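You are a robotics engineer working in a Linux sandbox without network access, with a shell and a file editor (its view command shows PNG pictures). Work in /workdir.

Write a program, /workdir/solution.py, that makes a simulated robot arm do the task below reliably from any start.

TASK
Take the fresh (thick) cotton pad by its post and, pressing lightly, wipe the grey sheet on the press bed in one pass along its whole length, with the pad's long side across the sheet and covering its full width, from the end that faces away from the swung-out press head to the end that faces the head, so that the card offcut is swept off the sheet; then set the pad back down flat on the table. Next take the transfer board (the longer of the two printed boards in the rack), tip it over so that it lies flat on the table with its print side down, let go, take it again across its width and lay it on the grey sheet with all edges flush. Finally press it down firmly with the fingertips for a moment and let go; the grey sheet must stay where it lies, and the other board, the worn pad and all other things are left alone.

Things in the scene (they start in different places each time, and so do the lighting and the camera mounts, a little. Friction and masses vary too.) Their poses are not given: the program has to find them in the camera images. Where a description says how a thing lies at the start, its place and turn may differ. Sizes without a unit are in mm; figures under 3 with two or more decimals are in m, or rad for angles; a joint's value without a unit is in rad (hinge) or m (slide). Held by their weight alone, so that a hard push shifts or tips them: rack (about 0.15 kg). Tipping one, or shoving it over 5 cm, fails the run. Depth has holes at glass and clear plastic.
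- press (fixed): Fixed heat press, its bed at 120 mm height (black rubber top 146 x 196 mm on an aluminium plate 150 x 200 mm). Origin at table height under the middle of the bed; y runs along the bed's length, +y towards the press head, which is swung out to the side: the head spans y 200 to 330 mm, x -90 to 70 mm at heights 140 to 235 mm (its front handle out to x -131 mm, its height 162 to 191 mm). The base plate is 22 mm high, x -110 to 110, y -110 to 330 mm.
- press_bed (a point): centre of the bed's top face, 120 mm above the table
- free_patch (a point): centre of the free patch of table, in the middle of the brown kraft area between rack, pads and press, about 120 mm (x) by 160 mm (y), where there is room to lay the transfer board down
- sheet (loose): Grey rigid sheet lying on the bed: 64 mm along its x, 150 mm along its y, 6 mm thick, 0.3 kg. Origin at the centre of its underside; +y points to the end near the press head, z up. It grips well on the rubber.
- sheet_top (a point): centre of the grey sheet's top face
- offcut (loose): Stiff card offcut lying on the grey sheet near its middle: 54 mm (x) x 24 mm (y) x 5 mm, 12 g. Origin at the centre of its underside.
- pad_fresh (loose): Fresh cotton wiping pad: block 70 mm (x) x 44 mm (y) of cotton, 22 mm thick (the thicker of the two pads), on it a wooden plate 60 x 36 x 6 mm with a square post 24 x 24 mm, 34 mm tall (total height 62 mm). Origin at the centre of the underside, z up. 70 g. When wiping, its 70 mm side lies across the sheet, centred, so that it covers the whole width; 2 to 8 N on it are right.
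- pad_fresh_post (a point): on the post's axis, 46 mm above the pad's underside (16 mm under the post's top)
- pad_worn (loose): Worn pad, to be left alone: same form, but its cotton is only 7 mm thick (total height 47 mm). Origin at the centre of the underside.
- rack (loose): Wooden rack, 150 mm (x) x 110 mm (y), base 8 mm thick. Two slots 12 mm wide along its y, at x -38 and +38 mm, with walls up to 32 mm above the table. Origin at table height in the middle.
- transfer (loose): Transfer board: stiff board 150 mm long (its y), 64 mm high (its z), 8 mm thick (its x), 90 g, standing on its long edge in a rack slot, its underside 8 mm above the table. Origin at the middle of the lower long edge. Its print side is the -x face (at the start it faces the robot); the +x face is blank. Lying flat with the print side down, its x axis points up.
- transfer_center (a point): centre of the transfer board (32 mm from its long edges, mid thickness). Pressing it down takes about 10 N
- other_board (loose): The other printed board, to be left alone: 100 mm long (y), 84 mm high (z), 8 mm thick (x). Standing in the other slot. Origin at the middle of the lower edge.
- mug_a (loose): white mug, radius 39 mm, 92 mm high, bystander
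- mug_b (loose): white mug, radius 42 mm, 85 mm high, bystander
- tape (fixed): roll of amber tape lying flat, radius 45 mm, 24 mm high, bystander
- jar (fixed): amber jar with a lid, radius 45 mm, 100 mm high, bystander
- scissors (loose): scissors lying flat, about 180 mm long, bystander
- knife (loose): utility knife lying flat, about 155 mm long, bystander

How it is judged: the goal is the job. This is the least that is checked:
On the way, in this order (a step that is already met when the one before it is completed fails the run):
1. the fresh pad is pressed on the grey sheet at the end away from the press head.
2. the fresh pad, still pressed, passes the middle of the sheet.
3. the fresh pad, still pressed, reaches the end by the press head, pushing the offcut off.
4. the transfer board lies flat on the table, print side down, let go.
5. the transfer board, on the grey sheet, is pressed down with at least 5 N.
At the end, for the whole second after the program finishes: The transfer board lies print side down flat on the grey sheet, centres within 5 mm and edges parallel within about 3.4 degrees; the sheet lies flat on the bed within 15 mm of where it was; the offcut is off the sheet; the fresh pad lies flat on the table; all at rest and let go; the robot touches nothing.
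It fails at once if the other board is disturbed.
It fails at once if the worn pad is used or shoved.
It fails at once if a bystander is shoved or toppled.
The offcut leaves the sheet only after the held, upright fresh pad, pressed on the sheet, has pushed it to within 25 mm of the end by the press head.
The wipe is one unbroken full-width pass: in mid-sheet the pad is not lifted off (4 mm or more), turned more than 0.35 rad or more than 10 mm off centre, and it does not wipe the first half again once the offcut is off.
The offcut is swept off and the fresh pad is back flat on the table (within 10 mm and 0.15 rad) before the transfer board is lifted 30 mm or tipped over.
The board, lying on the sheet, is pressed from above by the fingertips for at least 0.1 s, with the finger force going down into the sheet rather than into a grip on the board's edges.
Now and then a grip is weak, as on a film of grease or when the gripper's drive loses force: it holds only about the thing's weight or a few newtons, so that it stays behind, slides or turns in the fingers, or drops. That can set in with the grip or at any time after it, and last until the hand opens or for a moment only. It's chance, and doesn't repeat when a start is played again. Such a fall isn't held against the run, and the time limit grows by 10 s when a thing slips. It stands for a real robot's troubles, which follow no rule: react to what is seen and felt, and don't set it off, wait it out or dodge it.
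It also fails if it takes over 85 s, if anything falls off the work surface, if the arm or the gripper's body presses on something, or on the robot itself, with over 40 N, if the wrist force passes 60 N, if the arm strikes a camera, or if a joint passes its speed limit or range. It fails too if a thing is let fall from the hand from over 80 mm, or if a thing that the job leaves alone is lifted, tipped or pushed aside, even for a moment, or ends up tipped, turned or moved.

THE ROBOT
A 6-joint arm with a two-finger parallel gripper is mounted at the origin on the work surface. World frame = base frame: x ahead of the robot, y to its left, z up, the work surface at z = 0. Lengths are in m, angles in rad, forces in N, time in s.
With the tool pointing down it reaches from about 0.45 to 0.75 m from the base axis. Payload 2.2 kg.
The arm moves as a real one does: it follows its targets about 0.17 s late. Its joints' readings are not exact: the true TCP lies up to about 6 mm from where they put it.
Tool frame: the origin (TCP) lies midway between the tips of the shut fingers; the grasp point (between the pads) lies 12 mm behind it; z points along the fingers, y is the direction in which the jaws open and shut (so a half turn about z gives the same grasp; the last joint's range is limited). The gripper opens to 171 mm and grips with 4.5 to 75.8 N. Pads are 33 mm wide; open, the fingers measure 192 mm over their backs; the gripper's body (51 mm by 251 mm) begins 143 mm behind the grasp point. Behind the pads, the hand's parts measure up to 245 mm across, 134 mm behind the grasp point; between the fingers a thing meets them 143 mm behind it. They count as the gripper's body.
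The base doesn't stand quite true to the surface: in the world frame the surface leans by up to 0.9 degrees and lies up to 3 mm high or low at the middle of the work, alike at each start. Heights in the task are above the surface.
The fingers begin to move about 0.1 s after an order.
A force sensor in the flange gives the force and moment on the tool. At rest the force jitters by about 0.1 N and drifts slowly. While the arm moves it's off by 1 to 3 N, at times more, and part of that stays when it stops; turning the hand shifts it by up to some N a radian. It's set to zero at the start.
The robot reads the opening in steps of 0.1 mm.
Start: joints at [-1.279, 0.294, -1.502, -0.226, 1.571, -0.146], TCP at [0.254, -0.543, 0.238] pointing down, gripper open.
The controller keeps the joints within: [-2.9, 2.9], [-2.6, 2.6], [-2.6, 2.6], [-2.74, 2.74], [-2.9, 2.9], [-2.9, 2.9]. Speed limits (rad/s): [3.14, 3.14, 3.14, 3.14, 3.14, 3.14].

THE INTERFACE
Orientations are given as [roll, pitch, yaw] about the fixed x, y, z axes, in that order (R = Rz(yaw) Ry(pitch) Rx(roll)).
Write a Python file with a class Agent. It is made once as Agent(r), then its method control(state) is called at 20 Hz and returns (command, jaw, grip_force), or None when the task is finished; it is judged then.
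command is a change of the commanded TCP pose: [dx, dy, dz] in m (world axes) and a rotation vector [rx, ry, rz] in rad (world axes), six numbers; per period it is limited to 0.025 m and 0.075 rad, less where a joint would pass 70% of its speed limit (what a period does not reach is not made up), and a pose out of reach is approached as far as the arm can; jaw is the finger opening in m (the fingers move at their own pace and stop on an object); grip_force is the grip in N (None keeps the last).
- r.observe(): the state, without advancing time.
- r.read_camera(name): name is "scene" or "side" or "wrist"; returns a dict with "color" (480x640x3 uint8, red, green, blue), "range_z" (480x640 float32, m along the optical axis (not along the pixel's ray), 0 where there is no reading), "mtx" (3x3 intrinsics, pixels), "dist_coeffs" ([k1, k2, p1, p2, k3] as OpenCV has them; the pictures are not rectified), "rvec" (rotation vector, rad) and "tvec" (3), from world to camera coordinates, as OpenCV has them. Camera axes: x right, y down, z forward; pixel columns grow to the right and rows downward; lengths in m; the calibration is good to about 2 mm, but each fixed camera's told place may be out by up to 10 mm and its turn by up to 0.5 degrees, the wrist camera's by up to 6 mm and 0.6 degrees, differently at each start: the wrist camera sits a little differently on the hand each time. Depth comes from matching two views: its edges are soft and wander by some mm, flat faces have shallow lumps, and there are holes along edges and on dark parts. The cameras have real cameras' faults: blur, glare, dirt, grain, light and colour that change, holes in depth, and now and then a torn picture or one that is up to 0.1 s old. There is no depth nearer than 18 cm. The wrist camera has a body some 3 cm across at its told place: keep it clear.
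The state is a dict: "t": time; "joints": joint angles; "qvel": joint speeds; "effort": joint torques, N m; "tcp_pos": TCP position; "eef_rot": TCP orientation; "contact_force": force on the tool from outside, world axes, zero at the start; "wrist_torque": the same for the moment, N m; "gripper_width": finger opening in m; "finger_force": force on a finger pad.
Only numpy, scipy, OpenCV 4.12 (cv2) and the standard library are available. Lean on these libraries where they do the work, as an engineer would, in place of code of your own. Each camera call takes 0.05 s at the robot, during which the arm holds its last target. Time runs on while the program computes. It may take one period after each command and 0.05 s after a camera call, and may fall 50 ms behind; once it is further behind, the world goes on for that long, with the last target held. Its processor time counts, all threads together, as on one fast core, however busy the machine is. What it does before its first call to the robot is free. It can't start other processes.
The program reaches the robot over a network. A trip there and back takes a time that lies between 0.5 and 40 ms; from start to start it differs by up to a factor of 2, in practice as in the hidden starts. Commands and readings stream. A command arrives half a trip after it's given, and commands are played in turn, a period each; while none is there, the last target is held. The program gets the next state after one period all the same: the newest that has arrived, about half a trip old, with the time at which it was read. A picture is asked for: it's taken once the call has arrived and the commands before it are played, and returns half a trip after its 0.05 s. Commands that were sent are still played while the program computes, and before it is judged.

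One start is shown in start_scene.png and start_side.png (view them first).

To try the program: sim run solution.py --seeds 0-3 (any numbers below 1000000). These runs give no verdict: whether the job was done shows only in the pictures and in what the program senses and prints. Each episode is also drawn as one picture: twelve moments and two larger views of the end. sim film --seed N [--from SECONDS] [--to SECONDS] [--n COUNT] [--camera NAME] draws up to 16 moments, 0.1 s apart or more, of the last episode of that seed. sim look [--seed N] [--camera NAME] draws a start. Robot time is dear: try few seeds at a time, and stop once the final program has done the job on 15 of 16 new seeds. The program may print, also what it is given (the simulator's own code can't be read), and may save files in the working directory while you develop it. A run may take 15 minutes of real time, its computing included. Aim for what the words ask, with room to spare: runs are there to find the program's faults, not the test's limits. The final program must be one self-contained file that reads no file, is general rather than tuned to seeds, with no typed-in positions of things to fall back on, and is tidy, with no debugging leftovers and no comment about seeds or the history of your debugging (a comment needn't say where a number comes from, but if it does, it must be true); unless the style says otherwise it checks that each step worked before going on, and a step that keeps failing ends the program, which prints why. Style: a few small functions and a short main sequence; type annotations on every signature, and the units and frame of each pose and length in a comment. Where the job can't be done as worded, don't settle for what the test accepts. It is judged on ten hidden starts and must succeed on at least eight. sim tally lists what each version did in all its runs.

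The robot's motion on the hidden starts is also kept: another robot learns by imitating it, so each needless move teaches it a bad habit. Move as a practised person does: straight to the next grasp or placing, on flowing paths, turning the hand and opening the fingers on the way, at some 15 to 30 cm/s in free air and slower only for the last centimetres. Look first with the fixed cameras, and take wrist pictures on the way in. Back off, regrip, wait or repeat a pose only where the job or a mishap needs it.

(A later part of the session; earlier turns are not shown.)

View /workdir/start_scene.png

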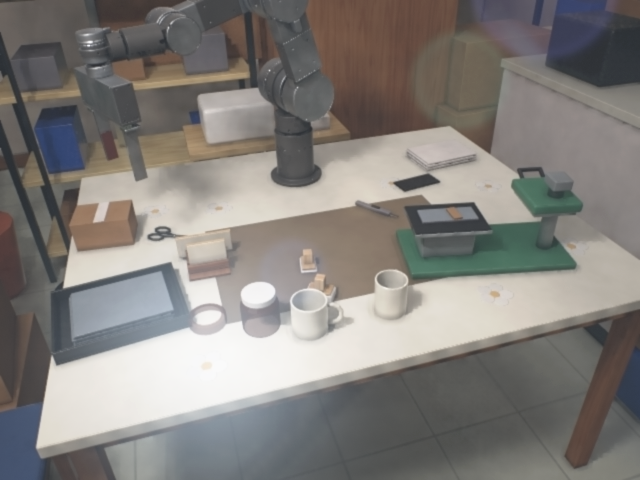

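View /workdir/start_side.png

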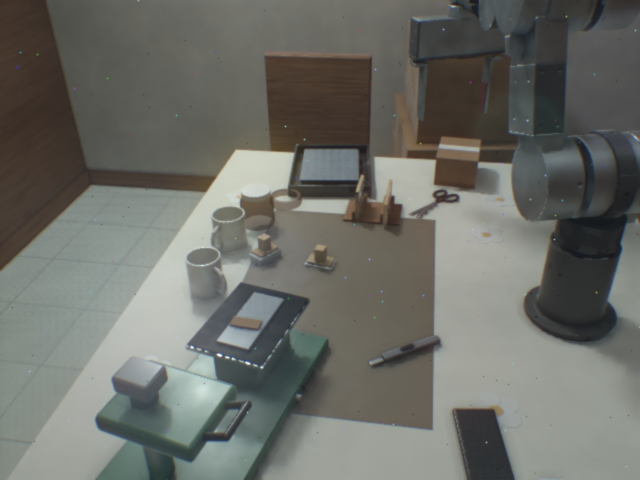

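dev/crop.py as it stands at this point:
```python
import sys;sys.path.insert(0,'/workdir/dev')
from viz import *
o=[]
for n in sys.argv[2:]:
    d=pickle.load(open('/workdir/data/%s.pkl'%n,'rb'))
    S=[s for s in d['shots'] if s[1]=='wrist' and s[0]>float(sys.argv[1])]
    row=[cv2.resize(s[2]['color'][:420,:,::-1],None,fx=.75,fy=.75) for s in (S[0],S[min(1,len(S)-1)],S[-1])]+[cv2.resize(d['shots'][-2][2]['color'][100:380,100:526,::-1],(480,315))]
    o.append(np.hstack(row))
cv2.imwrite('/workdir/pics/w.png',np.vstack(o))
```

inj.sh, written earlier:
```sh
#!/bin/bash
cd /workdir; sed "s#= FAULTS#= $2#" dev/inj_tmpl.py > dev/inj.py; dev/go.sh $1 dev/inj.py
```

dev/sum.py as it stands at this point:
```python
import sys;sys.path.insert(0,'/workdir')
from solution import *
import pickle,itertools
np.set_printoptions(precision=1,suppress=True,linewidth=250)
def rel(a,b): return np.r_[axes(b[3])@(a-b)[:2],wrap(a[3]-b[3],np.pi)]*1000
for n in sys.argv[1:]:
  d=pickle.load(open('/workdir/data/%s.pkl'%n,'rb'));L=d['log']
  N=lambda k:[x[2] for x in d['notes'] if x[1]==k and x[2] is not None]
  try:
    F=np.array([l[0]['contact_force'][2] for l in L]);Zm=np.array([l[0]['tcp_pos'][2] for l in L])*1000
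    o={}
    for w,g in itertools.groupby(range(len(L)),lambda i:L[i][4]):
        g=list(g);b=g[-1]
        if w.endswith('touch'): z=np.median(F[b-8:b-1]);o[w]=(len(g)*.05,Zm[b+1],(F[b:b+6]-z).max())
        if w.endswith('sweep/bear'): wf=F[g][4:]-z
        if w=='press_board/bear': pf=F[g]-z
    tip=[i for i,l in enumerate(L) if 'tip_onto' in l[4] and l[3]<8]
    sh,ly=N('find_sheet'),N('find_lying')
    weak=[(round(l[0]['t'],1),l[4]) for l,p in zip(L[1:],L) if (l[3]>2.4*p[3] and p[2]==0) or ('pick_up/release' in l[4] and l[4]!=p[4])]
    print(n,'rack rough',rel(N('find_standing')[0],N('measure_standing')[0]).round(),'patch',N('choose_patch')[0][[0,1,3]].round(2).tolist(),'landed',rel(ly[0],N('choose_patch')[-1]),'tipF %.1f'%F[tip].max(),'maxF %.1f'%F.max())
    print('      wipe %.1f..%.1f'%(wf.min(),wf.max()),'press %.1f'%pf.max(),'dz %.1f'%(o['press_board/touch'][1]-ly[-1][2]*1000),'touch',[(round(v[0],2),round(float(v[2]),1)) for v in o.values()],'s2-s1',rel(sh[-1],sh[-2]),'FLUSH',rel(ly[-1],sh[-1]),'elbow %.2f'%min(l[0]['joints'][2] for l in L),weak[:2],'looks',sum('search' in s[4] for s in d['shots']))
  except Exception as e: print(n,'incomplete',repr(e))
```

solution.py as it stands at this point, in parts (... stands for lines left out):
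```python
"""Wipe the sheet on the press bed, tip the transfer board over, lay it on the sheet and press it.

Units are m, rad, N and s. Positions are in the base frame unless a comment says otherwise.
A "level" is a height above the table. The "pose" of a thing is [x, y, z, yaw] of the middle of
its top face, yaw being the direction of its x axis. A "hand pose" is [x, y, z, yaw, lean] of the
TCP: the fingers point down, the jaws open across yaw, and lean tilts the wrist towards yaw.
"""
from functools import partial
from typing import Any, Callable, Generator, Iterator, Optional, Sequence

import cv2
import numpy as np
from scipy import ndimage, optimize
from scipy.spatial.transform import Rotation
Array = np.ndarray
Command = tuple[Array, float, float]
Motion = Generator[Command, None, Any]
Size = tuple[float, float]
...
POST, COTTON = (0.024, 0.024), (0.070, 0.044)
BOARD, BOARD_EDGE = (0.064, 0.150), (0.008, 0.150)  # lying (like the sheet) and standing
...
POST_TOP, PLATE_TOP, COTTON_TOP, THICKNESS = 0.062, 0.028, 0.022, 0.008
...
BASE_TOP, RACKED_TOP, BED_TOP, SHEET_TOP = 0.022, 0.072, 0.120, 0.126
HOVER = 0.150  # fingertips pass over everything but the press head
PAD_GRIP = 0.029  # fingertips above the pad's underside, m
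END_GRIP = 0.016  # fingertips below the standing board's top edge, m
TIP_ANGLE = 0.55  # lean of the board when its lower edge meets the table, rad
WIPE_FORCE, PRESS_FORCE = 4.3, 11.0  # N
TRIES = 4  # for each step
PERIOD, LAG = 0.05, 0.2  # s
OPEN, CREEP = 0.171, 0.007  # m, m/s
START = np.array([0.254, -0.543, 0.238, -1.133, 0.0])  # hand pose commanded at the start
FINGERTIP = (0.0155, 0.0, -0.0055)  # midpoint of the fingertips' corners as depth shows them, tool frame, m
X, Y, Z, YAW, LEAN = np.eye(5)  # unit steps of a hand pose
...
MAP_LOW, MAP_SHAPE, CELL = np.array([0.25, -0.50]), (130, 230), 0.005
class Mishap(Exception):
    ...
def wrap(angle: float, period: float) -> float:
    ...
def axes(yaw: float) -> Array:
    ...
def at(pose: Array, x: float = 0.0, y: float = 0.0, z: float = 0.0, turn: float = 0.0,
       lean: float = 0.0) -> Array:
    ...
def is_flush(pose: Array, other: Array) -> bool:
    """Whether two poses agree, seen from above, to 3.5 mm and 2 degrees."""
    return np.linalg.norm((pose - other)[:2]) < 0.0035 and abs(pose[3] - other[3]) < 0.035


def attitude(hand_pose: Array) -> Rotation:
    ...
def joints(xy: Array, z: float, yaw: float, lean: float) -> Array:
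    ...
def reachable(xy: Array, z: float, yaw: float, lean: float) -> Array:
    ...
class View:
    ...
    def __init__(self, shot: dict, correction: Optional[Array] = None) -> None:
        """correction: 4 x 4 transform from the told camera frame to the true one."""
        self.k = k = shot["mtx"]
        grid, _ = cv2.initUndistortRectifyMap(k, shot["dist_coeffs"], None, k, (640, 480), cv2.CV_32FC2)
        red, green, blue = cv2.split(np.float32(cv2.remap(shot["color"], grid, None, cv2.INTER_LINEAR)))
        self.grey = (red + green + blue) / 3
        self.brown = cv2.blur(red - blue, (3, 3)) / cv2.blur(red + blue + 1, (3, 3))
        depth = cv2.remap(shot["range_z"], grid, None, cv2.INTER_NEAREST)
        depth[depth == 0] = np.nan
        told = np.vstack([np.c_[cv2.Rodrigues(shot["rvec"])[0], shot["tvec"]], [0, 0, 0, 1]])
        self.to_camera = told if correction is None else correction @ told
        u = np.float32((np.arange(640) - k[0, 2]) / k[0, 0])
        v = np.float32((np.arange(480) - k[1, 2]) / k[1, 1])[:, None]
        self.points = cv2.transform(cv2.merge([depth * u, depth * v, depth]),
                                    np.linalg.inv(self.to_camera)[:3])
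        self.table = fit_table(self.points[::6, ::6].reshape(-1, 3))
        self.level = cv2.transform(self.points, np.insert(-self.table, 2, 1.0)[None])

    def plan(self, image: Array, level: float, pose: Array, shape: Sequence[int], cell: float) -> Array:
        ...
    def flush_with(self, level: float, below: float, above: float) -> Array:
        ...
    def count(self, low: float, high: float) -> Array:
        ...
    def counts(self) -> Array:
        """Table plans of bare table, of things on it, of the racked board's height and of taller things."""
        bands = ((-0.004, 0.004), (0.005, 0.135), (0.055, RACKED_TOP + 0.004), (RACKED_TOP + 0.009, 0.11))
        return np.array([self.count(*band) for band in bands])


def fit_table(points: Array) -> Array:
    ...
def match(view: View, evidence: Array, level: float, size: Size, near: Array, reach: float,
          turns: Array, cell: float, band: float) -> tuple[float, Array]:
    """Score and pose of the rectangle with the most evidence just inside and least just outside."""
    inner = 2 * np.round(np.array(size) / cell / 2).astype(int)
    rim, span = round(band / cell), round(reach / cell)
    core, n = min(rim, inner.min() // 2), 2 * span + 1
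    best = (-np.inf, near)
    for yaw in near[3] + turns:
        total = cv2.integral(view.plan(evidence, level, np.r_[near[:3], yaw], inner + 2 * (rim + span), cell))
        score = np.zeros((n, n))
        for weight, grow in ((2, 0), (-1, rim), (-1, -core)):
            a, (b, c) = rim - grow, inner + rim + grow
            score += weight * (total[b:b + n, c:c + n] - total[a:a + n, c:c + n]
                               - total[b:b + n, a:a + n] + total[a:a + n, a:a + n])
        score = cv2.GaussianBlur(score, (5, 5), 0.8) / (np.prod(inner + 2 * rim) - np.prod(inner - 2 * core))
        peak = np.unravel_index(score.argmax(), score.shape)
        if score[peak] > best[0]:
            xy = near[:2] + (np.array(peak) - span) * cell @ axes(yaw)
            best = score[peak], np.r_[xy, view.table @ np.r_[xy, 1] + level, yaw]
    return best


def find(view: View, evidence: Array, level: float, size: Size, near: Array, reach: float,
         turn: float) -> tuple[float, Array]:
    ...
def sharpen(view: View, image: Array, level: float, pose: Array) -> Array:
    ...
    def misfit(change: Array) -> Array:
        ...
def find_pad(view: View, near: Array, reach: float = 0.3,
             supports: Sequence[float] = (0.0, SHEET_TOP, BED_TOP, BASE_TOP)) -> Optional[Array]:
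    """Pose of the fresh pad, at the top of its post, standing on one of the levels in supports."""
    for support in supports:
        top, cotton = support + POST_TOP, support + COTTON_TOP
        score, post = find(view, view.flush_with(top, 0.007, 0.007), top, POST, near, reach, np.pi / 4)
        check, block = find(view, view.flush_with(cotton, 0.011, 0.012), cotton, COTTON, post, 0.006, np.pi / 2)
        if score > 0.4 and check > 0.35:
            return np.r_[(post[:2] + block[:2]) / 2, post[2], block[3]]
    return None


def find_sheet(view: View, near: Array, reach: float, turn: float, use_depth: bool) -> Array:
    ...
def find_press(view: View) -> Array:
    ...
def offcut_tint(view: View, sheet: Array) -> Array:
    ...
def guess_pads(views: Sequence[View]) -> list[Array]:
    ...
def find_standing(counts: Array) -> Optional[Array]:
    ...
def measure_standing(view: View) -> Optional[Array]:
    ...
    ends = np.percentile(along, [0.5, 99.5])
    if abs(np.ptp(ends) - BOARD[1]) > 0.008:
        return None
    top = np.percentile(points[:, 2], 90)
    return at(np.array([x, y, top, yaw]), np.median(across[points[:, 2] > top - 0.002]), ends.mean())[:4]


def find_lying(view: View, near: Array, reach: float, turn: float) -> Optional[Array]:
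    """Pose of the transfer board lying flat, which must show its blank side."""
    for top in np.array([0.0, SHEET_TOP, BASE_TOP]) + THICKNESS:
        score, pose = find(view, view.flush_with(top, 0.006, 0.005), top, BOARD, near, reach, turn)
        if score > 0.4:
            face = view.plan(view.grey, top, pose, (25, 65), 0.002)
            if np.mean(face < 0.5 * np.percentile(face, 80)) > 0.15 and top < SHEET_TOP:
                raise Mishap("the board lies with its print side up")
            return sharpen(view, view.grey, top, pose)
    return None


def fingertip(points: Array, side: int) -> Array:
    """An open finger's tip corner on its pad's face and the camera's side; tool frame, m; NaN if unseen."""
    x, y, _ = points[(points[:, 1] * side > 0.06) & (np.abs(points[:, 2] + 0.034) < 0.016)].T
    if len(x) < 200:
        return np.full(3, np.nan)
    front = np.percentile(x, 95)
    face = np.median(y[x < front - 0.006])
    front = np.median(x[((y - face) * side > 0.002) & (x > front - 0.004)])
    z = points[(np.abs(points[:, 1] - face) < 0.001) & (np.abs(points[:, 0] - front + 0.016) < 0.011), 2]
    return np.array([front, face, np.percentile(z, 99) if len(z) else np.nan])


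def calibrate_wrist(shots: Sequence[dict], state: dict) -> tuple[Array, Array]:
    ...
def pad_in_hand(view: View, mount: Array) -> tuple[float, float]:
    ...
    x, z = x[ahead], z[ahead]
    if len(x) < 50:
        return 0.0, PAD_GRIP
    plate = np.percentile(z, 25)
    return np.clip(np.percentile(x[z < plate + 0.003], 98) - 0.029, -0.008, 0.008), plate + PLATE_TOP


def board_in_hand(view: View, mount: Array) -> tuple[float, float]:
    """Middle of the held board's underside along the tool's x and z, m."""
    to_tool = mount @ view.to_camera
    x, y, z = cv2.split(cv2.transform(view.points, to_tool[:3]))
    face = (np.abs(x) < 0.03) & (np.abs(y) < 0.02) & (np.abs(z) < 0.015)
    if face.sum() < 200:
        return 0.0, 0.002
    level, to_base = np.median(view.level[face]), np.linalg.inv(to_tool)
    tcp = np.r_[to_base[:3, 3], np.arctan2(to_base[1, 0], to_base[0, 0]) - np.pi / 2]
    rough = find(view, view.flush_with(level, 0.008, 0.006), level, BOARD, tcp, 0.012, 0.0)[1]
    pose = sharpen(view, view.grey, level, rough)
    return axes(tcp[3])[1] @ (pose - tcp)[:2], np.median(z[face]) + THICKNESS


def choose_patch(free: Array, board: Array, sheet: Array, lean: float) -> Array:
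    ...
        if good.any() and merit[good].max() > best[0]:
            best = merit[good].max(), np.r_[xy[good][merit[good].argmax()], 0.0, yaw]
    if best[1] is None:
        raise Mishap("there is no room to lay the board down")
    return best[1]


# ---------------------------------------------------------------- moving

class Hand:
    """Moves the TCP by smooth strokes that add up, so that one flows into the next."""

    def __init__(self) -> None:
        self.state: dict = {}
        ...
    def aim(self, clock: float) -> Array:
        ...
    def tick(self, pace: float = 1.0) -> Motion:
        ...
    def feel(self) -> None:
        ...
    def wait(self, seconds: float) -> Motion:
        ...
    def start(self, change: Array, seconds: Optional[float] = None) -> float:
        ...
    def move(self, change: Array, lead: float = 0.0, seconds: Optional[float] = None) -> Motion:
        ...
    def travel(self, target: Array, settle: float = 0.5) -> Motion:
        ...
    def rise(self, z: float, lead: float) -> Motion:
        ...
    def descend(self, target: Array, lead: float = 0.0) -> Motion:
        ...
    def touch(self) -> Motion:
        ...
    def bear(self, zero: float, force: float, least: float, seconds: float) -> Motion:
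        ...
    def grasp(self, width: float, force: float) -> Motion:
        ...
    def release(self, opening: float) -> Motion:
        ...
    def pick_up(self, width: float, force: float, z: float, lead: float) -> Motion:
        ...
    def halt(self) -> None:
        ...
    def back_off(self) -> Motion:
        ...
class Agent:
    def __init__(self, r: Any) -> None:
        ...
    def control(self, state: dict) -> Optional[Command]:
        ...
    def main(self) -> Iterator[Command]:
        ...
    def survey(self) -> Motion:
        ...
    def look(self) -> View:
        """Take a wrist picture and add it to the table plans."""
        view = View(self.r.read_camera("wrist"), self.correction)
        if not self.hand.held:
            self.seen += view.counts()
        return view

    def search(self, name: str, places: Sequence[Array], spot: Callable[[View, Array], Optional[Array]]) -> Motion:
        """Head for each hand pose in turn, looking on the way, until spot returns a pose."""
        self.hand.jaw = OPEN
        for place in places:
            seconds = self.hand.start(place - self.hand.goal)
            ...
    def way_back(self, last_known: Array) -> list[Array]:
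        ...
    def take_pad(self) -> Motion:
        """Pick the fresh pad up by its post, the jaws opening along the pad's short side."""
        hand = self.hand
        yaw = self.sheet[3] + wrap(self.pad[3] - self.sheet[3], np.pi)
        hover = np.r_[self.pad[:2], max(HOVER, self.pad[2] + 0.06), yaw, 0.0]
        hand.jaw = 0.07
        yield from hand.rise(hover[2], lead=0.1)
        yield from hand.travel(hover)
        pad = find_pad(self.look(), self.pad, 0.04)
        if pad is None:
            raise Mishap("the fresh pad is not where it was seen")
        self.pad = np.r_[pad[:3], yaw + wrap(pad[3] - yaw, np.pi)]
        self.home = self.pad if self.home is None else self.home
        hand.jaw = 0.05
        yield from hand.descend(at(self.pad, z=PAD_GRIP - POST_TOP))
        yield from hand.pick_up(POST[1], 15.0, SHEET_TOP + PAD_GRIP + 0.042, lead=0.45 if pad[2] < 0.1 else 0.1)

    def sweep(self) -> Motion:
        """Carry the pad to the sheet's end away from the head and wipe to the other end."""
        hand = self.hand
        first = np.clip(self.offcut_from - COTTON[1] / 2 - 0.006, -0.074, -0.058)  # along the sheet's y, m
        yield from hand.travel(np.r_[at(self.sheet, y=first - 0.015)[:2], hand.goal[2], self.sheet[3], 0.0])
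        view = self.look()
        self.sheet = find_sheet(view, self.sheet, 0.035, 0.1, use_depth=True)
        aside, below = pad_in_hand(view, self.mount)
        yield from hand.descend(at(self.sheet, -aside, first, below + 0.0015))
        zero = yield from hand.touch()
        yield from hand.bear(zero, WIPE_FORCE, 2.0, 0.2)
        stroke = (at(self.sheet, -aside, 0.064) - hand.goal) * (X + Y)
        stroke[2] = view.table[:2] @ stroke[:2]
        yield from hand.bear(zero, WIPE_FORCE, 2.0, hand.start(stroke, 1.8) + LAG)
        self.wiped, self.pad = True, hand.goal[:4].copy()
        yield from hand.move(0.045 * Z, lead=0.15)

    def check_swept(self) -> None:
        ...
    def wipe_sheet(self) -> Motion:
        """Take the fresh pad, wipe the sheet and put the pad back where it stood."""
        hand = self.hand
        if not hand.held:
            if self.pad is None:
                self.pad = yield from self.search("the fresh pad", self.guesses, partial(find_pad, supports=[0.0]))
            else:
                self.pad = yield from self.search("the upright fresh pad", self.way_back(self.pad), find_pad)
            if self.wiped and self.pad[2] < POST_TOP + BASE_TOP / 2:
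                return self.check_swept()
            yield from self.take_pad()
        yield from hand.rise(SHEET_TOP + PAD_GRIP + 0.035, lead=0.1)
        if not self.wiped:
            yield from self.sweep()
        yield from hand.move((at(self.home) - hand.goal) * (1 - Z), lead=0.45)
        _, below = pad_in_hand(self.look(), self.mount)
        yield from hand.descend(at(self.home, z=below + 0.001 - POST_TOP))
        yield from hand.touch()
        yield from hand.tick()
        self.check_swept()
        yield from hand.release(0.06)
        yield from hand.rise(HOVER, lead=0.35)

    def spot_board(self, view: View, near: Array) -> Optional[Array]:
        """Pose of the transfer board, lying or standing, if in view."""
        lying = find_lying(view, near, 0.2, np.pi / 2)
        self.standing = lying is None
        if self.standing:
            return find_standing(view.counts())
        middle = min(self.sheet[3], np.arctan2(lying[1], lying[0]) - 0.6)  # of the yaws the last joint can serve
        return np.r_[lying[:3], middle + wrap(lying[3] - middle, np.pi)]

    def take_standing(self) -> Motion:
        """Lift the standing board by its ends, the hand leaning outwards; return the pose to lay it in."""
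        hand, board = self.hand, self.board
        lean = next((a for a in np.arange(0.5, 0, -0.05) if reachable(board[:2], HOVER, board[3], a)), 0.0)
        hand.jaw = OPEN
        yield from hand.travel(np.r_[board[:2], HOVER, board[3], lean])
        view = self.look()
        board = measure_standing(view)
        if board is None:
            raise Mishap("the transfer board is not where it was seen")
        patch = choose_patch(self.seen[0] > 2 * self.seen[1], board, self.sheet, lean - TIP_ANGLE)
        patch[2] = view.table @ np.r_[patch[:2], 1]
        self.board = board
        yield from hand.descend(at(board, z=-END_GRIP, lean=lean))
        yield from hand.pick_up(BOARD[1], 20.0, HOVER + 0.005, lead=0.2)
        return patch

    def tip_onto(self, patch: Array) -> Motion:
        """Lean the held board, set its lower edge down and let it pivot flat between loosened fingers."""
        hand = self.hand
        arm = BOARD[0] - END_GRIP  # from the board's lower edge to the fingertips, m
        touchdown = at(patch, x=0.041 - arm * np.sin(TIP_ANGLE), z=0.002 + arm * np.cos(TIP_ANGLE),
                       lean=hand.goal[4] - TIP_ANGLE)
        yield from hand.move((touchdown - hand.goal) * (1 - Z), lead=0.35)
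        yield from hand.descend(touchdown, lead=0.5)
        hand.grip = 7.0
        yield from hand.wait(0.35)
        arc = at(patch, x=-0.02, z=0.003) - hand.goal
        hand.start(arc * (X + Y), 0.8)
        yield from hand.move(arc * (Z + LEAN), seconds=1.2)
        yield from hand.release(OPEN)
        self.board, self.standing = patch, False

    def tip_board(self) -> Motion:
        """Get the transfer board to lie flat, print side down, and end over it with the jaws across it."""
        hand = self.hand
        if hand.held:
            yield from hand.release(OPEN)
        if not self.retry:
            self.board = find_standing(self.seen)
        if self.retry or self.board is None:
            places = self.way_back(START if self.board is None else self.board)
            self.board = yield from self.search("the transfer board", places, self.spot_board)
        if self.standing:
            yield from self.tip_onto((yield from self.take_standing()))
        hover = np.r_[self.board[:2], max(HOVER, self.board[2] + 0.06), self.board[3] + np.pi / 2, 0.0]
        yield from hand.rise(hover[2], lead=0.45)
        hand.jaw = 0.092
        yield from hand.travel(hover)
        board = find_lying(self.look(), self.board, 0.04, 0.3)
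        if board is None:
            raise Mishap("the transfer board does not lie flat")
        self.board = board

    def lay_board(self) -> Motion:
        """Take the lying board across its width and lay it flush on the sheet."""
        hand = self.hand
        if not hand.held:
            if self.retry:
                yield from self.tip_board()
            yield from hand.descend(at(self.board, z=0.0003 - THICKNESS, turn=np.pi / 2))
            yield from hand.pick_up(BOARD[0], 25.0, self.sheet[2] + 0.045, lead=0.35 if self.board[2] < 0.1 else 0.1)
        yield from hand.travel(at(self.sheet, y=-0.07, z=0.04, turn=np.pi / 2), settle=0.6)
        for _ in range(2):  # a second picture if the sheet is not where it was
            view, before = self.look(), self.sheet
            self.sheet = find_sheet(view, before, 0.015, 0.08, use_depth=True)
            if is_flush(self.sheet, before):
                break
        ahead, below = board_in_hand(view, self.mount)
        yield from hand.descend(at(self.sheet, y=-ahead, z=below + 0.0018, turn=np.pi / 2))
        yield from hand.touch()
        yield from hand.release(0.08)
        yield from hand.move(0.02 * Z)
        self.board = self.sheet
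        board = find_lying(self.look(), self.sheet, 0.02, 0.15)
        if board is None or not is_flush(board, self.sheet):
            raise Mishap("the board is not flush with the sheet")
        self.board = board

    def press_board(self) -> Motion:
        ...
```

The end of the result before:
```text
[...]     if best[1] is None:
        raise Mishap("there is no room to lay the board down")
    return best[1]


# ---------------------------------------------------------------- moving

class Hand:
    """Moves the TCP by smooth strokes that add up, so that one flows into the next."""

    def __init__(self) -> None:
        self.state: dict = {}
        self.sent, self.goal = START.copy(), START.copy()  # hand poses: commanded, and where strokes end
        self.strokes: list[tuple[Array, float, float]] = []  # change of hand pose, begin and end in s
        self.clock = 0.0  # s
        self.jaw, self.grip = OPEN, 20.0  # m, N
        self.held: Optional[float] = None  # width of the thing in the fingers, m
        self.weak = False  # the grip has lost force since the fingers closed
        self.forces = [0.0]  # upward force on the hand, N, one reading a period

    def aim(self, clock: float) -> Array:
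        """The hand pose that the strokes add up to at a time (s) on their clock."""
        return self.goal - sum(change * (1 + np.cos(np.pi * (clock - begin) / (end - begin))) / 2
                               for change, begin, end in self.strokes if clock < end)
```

```bash
cd /workdir; python3 - <<'E'
import pickle
d=pickle.load(open('/workdir/data/r_1799220449438.pkl','rb'))
for l in d['log']:
    if 25.6<l[0]['t']<27.8: print('%.2f'%l[0]['t'],l[3],round(l[0]['finger_force'],1),round(l[0]['gripper_width']*1000,1),end=' | ')
E
cat > dev/t10.py <<'E'
import sys;sys.path.insert(0,'/workdir')
from solution import *
import pickle,glob
out={}
for f in sorted(glob.glob('/workdir/data/r_*.pkl'))[3:]:
    d=pickle.load(open(f,'rb'));P=[x[2] for x in d['notes'] if x[1]=='find_pad' and x[2] is not None][1]
    for s in d['shots']:
        if s[1]!='wrist' or not('wipe_sheet/search' in s[4] or 'take_pad' in s[4]): continue
        v=View(s[2],d['corr']);near=np.r_[s[3]['tcp_pos'],0] if s[0]>6.5 else P
        for sup in (0,.126,.12,.022):
            top=sup+.062
            sc,post=find(v,v.flush_with(top,.007,.007),top,POST,near,.3,np.pi/4)
            ch,bl=find(v,v.flush_with(sup+.022,.011,.012),sup+.022,COTTON,post,.006,np.pi/2)
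            pl=v.plan(v.level,top,post,(14,14),.001);fl=np.nanstd(pl)*1000 if np.isfinite(pl).sum()>30 else -1
            true=sup==0 and np.hypot(*(post-P)[:2])<.012
            out.setdefault(('hover' if 'take' in s[4] else 'far') if true else 'false',[]).append((sc,ch,fl))
np.set_printoptions(precision=2,suppress=True)
for k,a in out.items():
    a=np.array(a);print(k,len(a),'min',a.min(0),'5%',np.percentile(a,10,axis=0),'max',a.max(0))
a=np.array(out['false']);print(a[(a[:,0]>.38)&(a[:,1]>.3)]);print(np.sort(np.array(out['far'])[:,2]))
E
python3 dev/t10.py 2>&1 | grep -v Warn
```

```text
25.61 25.0 25.0 63.7 | 25.66 25.0 25.0 63.7 | 25.71 25.0 25.0 63.7 | 25.76 25.0 25.0 63.7 | 25.81 25.0 25.0 63.7 | 25.86 25.0 25.0 63.7 | 25.91 25.0 25.0 63.7 | 25.96 25.0 25.0 63.7 | 26.01 25.0 25.0 63.7 | 26.06 25.0 25.0 63.7 | 26.11 25.0 25.0 63.7 | 26.16 25.0 25.0 63.7 | 26.21 25.0 25.0 63.7 | 26.26 25.0 25.0 63.7 | 26.31 25.0 25.0 63.7 | 26.36 25.0 25.0 63.7 | 26.41 25.0 25.0 63.7 | 26.46 25.0 25.0 63.7 | 26.51 25.0 25.0 63.7 | 26.56 25.0 25.0 63.7 | 26.61 25.0 25.0 63.7 | 26.66 25.0 25.0 63.7 | 26.71 25.0 25.0 63.7 | 26.76 25.0 25.0 63.7 | 26.81 25.0 25.0 63.7 | 26.86 25.0 25.0 63.7 | 26.91 25.0 25.0 63.7 | 26.96 25.0 25.0 63.7 | 27.01 25.0 25.0 63.7 | 27.06 25.0 25.0 63.7 | 27.11 25.0 25.0 63.7 | 27.16 25.0 25.0 63.7 | 27.21 25.0 25.0 63.7 | 27.26 25.0 25.0 63.7 | 27.31 25.0 25.0 63.7 | 27.36 62.5 8.7 63.9 | 27.41 62.5 7.6 63.9 | 27.46 62.5 62.5 62.4 | 27.51 62.5 62.5 62.3 | 27.56 62.5 62.5 62.3 | 27.61 62.5 62.5 62.3 | 27.66 62.5 62.5 62.3 | 27.71 62.5 62.5 62.3 | 27.76 62.5 62.5 62.3 | far 28 min [0.42 0.44 0.45] 5% [0.59 0.56 0.48] max [0.64 0.66 1.5 ]
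false 436 min [ 0.28  0.06 -1.  ] 5% [ 0.32  0.11 -1.  ] max [ 0.48  0.28 44.73]
hover 28 min [0.6  0.56 0.4 ] 5% [0.63 0.59 0.46] max [0.71 0.7  0.59]
[]
[0.45 0.46 0.48 0.48 0.49 0.5  0.5  0.52 0.52 0.52 0.52 0.53 0.53 0.53
 0.53 0.53 0.53 0.54 0.54 0.55 0.55 0.56 0.57 0.57 0.58 0.59 0.59 1.5 ]
```

```bash
cd /workdir; python3 - <<'E'
s=open('solution.py').read()
a='''        if score > 0.4 and check > 0.35:
'''
b='''        face = view.plan(view.level, top, post, (14, 14), 0.001)
        if score > 0.45 and check > 0.42 and np.isfinite(face).sum() > 30 and np.nanstd(face) < 0.0012:
'''
assert a in s
open('solution.py','w').write(s.replace(a,b))
E
dev/inj.sh 34-36 "[('wipe_sheet/sweep/bear',1.95),('lay_board/travel',0.6)]"; cp dev/names dev/namesA;  dev/inj.sh 37-39 "[('tip_board/tip_onto',0.6),('lay_board/descend',0.0)]"; python3 dev/crop.py 17 $(cat dev/namesA dev/names)
```

View /workdir/pics/w.png

```text
seed 34: ran (45.92 s, 0.18 s of it while the program computed)
   {'wrist_N': 53.44, 'joint_speed': 0.44}
    INJECT ('wipe_sheet/sweep/bear', 1.95) 10.78 [0.473 0.369 0.145]
    INJECT ('lay_board/travel', 0.6) 28.24 [ 0.598 -0.28   0.161]
    28.7 s, lay_board: it slipped out of the fingers
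    32.7 s, lay_board: the hand bumped into something
    32.9 s, lay_board: the hand bumped into something
    saved r_1799221157541 t=44.5
seed 35: ran (39.87 s, 0.18 s of it while the program computed)
   {'wrist_N': 10.04, 'joint_speed': 0.44}
    INJECT ('wipe_sheet/sweep/bear', 1.95) 10.19 [0.422 0.318 0.146]
    INJECT ('lay_board/travel', 0.6) 26.86 [0.58  0.117 0.162]
    27.4 s, lay_board: it slipped out of the fingers
    saved r_1799221154494 t=38.4
seed 36: ran (43.03 s, 2.72 s of it while the program computed)
   {'wrist_N': 5.95, 'joint_speed': 0.54}
    INJECT ('wipe_sheet/sweep/bear', 1.95) 11.19 [0.459 0.174 0.151]
    INJECT ('lay_board/travel', 0.6) 28.37 [ 0.52  -0.123  0.166]
    28.9 s, lay_board: it slipped out of the fingers
    33.4 s, lay_board: the transfer board is not to be seen
    37.5 s, lay_board: the transfer board is not to be seen
    41.3 s, lay_board: the transfer board is not to be seen
    Giving up: lay_board failed 4 times.
    saved r_1799221158757 t=41.3
3 run
seed 37: ran (36.93 s, 2.54 s of it while the program computed)
   {'wrist_N': 11.67, 'joint_speed': 0.53}
    INJECT ('tip_board/tip_onto', 0.6) 19.46 [ 0.62  -0.268  0.156]
    20.0 s, tip_board: it slipped out of the fingers
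    27.0 s, tip_board: the transfer board is not where it was seen
    31.4 s, tip_board: the transfer board is not to be seen
    35.2 s, tip_board: the transfer board is not to be seen
    Giving up: tip_board failed 4 times.
    saved r_1799221193112 t=35.2
seed 38: ran (27.58 s, 0.72 s of it while the program computed)
   {'wrist_N': 8.58, 'joint_speed': 0.48}
    INJECT ('tip_board/tip_onto', 0.6) 18.05 [ 0.457 -0.211  0.155]
    18.6 s, tip_board: it slipped out of the fingers
    22.7 s, tip_board: the transfer board is not where it was seen
    24.4 s, tip_board: the transfer board is not where it was seen
    26.1 s, tip_board: the transfer board is not where it was seen
    Giving up: tip_board failed 4 times.
    saved r_1799221182166 t=26.1
seed 39: ran (33.42 s, 2.69 s of it while the program computed)
   {'wrist_N': 5.53, 'joint_speed': 0.42}
    INJECT ('tip_board/tip_onto', 0.6) 18.86 [ 0.561 -0.245  0.155]
    19.4 s, tip_board: it slipped out of the fingers
    23.9 s, tip_board: the transfer board is not to be seen
    27.9 s, tip_board: the transfer board is not to be seen
    31.7 s, tip_board: the transfer board is not to be seen
    Giving up: tip_board failed 4 times.
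    saved r_1799221191011 t=31.7
3 run
```

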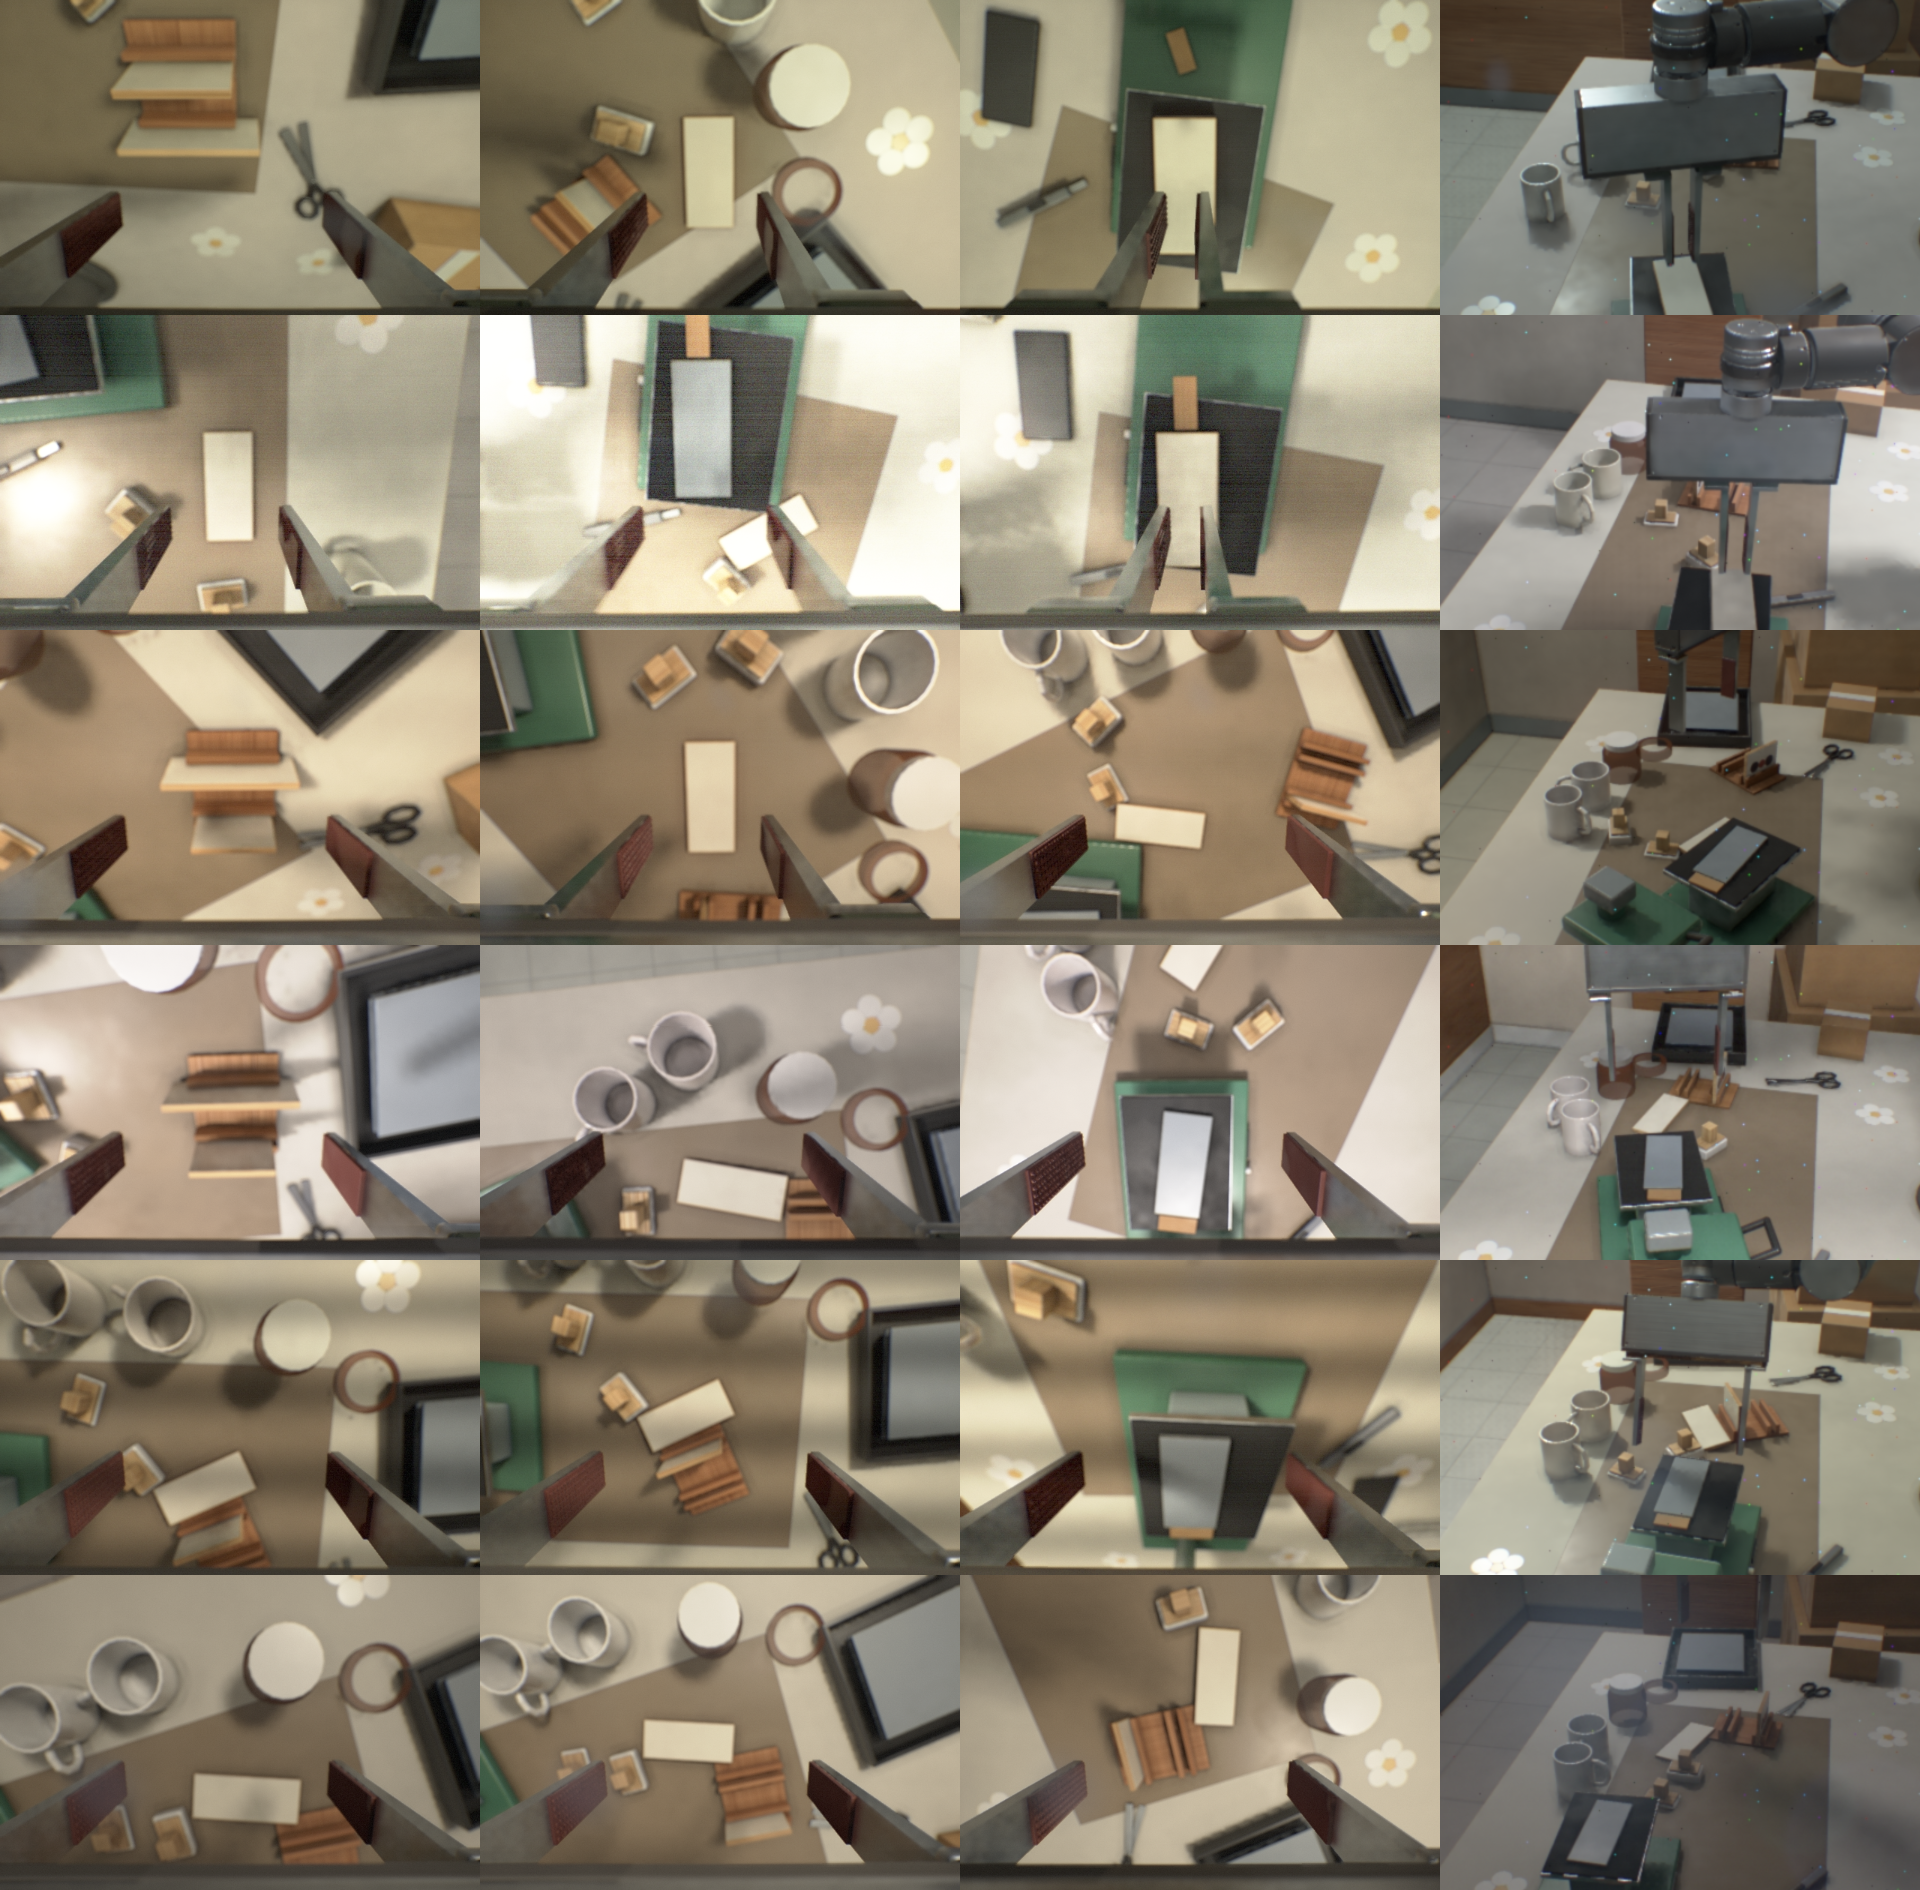

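```bash
cd /workdir; cp solution.py dev/v3.py; python3 - <<'E'
s=open('solution.py').read()
def rep(a,b,n=1):
    global s
    assert s.count(a)>=1,a
    s=s.replace(a,b)
def between(a,b,new):
    global s
    i=s.index(a); j=s.index(b,i) if b else len(s)
    s=s[:i]+new+s[j:]
rep("from functools import","from copy import copy\nfrom functools import")
rep('''        self.table = fit_table(self.points[::6, ::6].reshape(-1, 3))
        self.level = cv2.transform(self.points, np.insert(-self.table, 2, 1.0)[None])
''','''        self.stand_on(fit_table(self.points[::6, ::6].reshape(-1, 3)))

    def stand_on(self, plane: Array) -> "View":
        """Count levels from the plane [a, b, c]: z = a x + b y + c in the base frame, m."""
        self.table = plane
        self.level = cv2.transform(self.points, np.insert(-plane, 2, 1.0)[None])
        return self

    def floor(self, xy: Array) -> float:
        """The z (m) of level zero under a point."""
        return self.table @ np.r_[xy[:2], 1]
''')
rep("view.table @ np.r_[xy, 1] + level","view.floor(xy) + level")
rep("view.table @ np.r_[patch[:2], 1]","view.floor(patch)")
between("def find_lying(","def fingertip(",'''def smooth_faces(view: View) -> Iterator[Array]:
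    """Points (n x 3, base frame, m) of each large smooth face above the table."""
    level = cv2.medianBlur(np.nan_to_num(view.level), 5)
    smooth = (cv2.morphologyEx(level, cv2.MORPH_GRADIENT, np.ones((5, 5))) < 0.003) & (level > 0.004)
    _, labels, stats, _ = cv2.connectedComponentsWithStats(np.uint8(smooth & np.isfinite(view.level)))
    for label in 1 + np.flatnonzero(stats[1:, cv2.CC_STAT_AREA] > 2000):
        yield view.points[labels == label][::7]


def find_lying(view: View, near: Array, reach: float, turn: float) -> Optional[Array]:
    """Pose of the lying transfer board, followed by its slope along its y (rad); it must be blank side up."""
    for points in smooth_faces(view):
        centre = points.mean(0)
        level = centre[2] - view.floor(centre)
        if np.linalg.norm(centre[:2] - near[:2]) > reach or abs(level - SHEET_TOP) < 0.003:
            continue
        face = copy(view).stand_on(np.linalg.lstsq(np.c_[points[:, :2], np.ones(len(points))], points[:, 2])[0])
        score, pose = find(face, face.flush_with(0.0, 0.006, 0.005), 0.0, BOARD, np.r_[centre, near[3]], 0.03, turn)
        if score > 0.4:
            grey = face.plan(face.grey, 0.0, pose, (25, 65), 0.002)
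            if np.mean(grey < 0.5 * np.percentile(grey, 80)) > 0.15 and level < SHEET_TOP:
                raise Mishap("the board lies with its print side up")
            pose = sharpen(face, face.grey, 0.0, pose)
            return np.r_[pose, np.arctan((face.table - view.table)[:2] @ axes(pose[3])[1])]
    return None


''')
rep("np.linalg.norm((pose - other)[:2])","np.linalg.norm(pose[:2] - other[:2])")
rep("BOARD, tcp, 0.012, 0.0)[1]","BOARD, tcp, 0.05, 0.0)[1]")
rep("(0.005, 0.135)","(0.005, 0.131)")
rep("# ---------------------------------------------------------------- moving",'''def choose_grip(free: Array, board: Array) -> float:
    """Where along the lying board (its y, m) both fingers have room to come down."""
    for y in (0.0, 0.02, -0.02, 0.04, -0.04):
        tips = np.array([(x, y + dy) for x in (-0.058, -0.045, 0.045, 0.058) for dy in (-0.02, 0.0, 0.02)])
        cells = (board[:2] + tips @ axes(board[3]) - MAP_LOW) / CELL - 0.5
        if ndimage.map_coordinates(free, cells.T, order=0).all():
            return y
    raise Mishap("there is no room for the fingers beside the board")


# ---------------------------------------------------------------- moving''')
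rep('''        if not self.hand.held:
            self.seen += view.counts()
        return view
''','''        self.seen += view.counts()
        return view

    def free_table(self) -> Array:
        """Plan of the table that has been seen bare, less the place where the fresh pad now stands."""
        free = np.uint8(self.seen[0] > 2 * self.seen[1])
        return cv2.circle(free, np.int32((self.pad[:2] - MAP_LOW) / CELL)[::-1], round(0.042 / CELL), 0, -1)
''')
rep('''        yield from hand.release(0.06)
''','''        yield from hand.release(0.06)
        self.pad = self.home
''')
between("    def spot_board(","    def take_standing(",'''    def spot_board(self, view: View, near: Array) -> Optional[Array]:
        """Pose of the transfer board, lying or standing, if in view."""
        lying = find_lying(view, near, 0.35, np.pi / 2)
        self.standing = lying is None
        if self.standing:
            return measure_standing(view)
        middle = min(self.sheet[3], np.arctan2(lying[1], lying[0]) - 0.6)  # of the yaws the last joint can serve
        return np.r_[lying[:3], middle + wrap(lying[3] - middle, np.pi)]

''')
rep("the hand leaning outwards; return the pose to lay it in.","the hand leaning outwards, and choose where to tip it.")
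between("        patch = choose_patch(self.seen","    def tip_onto(",'''        self.board, self.free = board, self.free_table()
        self.patch = choose_patch(self.free, board, self.sheet, lean - TIP_ANGLE)
        self.patch[2] = view.floor(self.patch)
        yield from hand.descend(at(board, z=-END_GRIP, lean=lean))
        yield from hand.pick_up(BOARD[1], 20.0, HOVER + 0.005, lead=0.2)

''')
rep("def tip_onto(self, patch: Array) -> Motion:","def tip_over(self) -> Motion:")
rep('''        hand = self.hand
        arm = BOARD[0]''','''        hand, patch = self.hand, self.patch
        arm = BOARD[0]''')
between("    def tip_board(","        for _ in range(2):  # a second",'''    def reach_board(self) -> Motion:
        """End over the lying board with the jaws across it, finding it again after a mishap; return its level, m."""
        hand = self.hand
        if self.retry or self.board is None:
            places = self.way_back(START if self.board is None else self.board)
            self.board = yield from self.search("the transfer board", places, self.spot_board)
        if self.standing:
            yield from self.take_standing()
            yield from self.tip_over()
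        hover = np.r_[self.board[:2], max(HOVER, self.board[2] + 0.06), self.board[3] + np.pi / 2, 0.0]
        yield from hand.rise(hover[2], lead=0.45)
        hand.jaw = 0.092
        yield from hand.travel(hover)
        view = self.look()
        board = find_lying(view, self.board, 0.06, 0.3)
        if board is None:
            raise Mishap("the transfer board does not lie where it should")
        self.board = board
        return board[2] - view.floor(board)

    def take_lying(self) -> Motion:
        """Lift the lying board across its width; return where along it (its y, m) it is held."""
        board, on_press = self.board, self.board[2] > BED_TOP / 2
        y = 0.0 if on_press else choose_grip(self.free, board)
        z = 0.0003 - THICKNESS + y * np.tan(board[4])
        yield from self.hand.descend(at(board, y=y, z=z, turn=np.pi / 2, lean=-board[4]))
        yield from self.hand.pick_up(BOARD[0], 25.0, self.sheet[2] + 0.045, lead=0.1 if on_press else 0.35)
        return y

    def put_lying(self, view: View, place: Array) -> Motion:
        """Lay the held board, as the view shows it in the fingers, on the pose place and let go."""
        ahead, below = board_in_hand(view, self.mount)
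        yield from self.hand.descend(at(place, y=-ahead, z=below + 0.0018, turn=np.pi / 2))
        yield from self.hand.touch()
        yield from self.hand.release(0.08)
        self.board = place

    def tip_board(self) -> Motion:
        """Get the transfer board to lie flat on the table, print side down."""
        if not self.retry:
            self.board = find_standing(self.seen)
        if (yield from self.reach_board()) > THICKNESS + 0.0025:
            yield from self.take_lying()
            yield from self.hand.travel(at(self.patch, z=HOVER, turn=np.pi / 2))
            yield from self.put_lying(self.look(), self.patch)
            raise Mishap("the board lay on something and had to be moved")

    def lay_board(self) -> Motion:
        """Take the lying board across its width and lay it flush on the sheet."""
        hand = self.hand
        if self.retry and not hand.held:
            yield from self.reach_board()
        held_at = 0.0 if hand.held else (yield from self.take_lying())
        yield from hand.travel(at(self.sheet, y=held_at - 0.07, z=0.04, turn=np.pi / 2), settle=0.6)
''')
between("        ahead, below = board_in_hand(view, self.mount)\n        yield from hand.descend(at(self.sheet","        if board is None or not is_flush",'''        yield from self.put_lying(view, self.sheet)
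        yield from hand.move(0.02 * Z)
        board = find_lying(self.look(), self.sheet, 0.05, 0.15)
''')
open('solution.py','w').write(s)
E
cat > dev/t11.py <<'E'
import sys;sys.path.insert(0,'/workdir')
from solution import *
import pickle,glob,time
np.set_printoptions(precision=1,suppress=True,linewidth=200)
def rel(a,b): return np.r_[axes(b[3])@(a[:2]-b[:2]),a[2]-b[2],wrap(a[3]-b[3],np.pi)]*1000
inj=open('/workdir/dev/namesA').read().split()+open('/workdir/dev/names').read().split()
E=[];LV=[];IH=[]
for f in sorted(glob.glob('/workdir/data/r_*.pkl'))[11:]:
    d=pickle.load(open(f,'rb'));isinj=any(n in f for n in inj)
    if isinj:
        print(f)
        for s in d['shots']:
            if 'board/search' in s[4] and s[0]<[x[0] for x in d['shots'] if 'board/search' in x[4]][0]+4:
                v=View(s[2],d['corr']);t=time.time()
                try:p=find_lying(v,np.r_[s[3]['tcp_pos'],0],.35,np.pi/2)
                except Mishap as e:p=e
                print('   %.1f'%s[0],p*1000 if isinstance(p,np.ndarray) else p,round(time.time()-t,2))
        continue
    corr,mount=calibrate_wrist([s[2] for s in d['shots'][2:5]],d['shots'][2][3])
    for t,n,o in d['notes']:
        s=[s for s in d['shots'] if s[0]==t and s[1]=='wrist']
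        if n=='find_lying' and o is not None:
            v=View(s[-1][2],d['corr']);p=find_lying(v,o,.05,.3)
            if p is None: print('MISS',f,t)
            else: E.append(np.r_[rel(p,o),p[4]*1000]);LV.append((p[2]-v.floor(p))*1000)
        if n=='board_in_hand': IH.append((board_in_hand(View(s[-1][2],d['corr']),mount)[0]-o[0])*1000)
E=np.array(E);print(len(E),E.min(0),E.max(0));print(np.sort(LV));print(np.array(IH))
E
OMP_NUM_THREADS=1 python3 dev/t11.py; sed -i "s/tip_onto/tip_over/; s/rel(ly\[0\],N('choose_patch')\[-1\])/rel(ly[0],N('choose_patch')[-1])/; s/(a-b)\[:2\]/(a[:2]-b[:2])/" dev/sum.py dev/flush.py
```

```text
/workdir/data/r_1799221154494.pkl
   28.1 None 0.06
   29.3 [ 557.8  132.7    0.9 -836.7    4.1] 0.06
/workdir/data/r_1799221157541.pkl
   29.4 None 0.03
   30.5 [ 621.5 -234.1    7.  -151.5    2.3] 0.03
/workdir/data/r_1799221158757.pkl
   29.6 None 0.06
   30.8 [ 492.7  -61.4    8.8 -533.2   30.2] 0.06
   31.8 [ 493.4  -61.7    8.9 -536.5   29.7] 0.08
   32.5 [ 494.1  -62.2    8.8 -534.5   32.1] 0.06
   33.4 [ 494.2  -62.6    8.7 -530.3   29.5] 0.05
/workdir/data/r_1799221182166.pkl
   19.2 [ 522.6 -168.4   10.6  474.     6.6] 0.08
   20.4 [ 522.1 -166.5   10.1  473.2    2.8] 0.06
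/workdir/data/r_1799221191011.pkl
   20.1 [ 588.2 -190.6    9.4 -351.5  -21.3] 0.07
   21.2 [ 586.6 -188.7    9.  -351.9  -19.3] 0.09
   22.2 [ 586.4 -189.5    9.1 -346.3  -22.6] 0.05
   22.9 [ 586.6 -191.     8.9 -344.3  -20.1] 0.06
   23.9 [ 587.5 -191.7    8.6 -351.4  -22.9] 0.03
/workdir/data/r_1799221193112.pkl
   20.7 [ 618.  -189.9    8.9 -259.4  -50.7] 0.05
   21.9 [ 617.7 -189.6    9.  -256.6  -50.1] 0.09
   22.9 [ 616.7 -189.9    9.2 -224.6  -50.3] 0.08
   23.6 None 0.08
32 [-0.  -0.2 -0.7 -0.3 -1.8] [0.  0.2 0.5 0.1 2. ]
[  7.8   7.8   7.8   7.8   7.8   7.8   7.8   7.8   7.8   7.8   7.9   7.9   7.9   7.9   7.9   7.9 133.3 133.3 133.4 133.5 133.6 133.6 133.6 133.7 133.7 134.  134.2 134.4 134.4 134.5 134.5 134.6]
[0. 0. 0. 0. 0. 0. 0. 0.]
```

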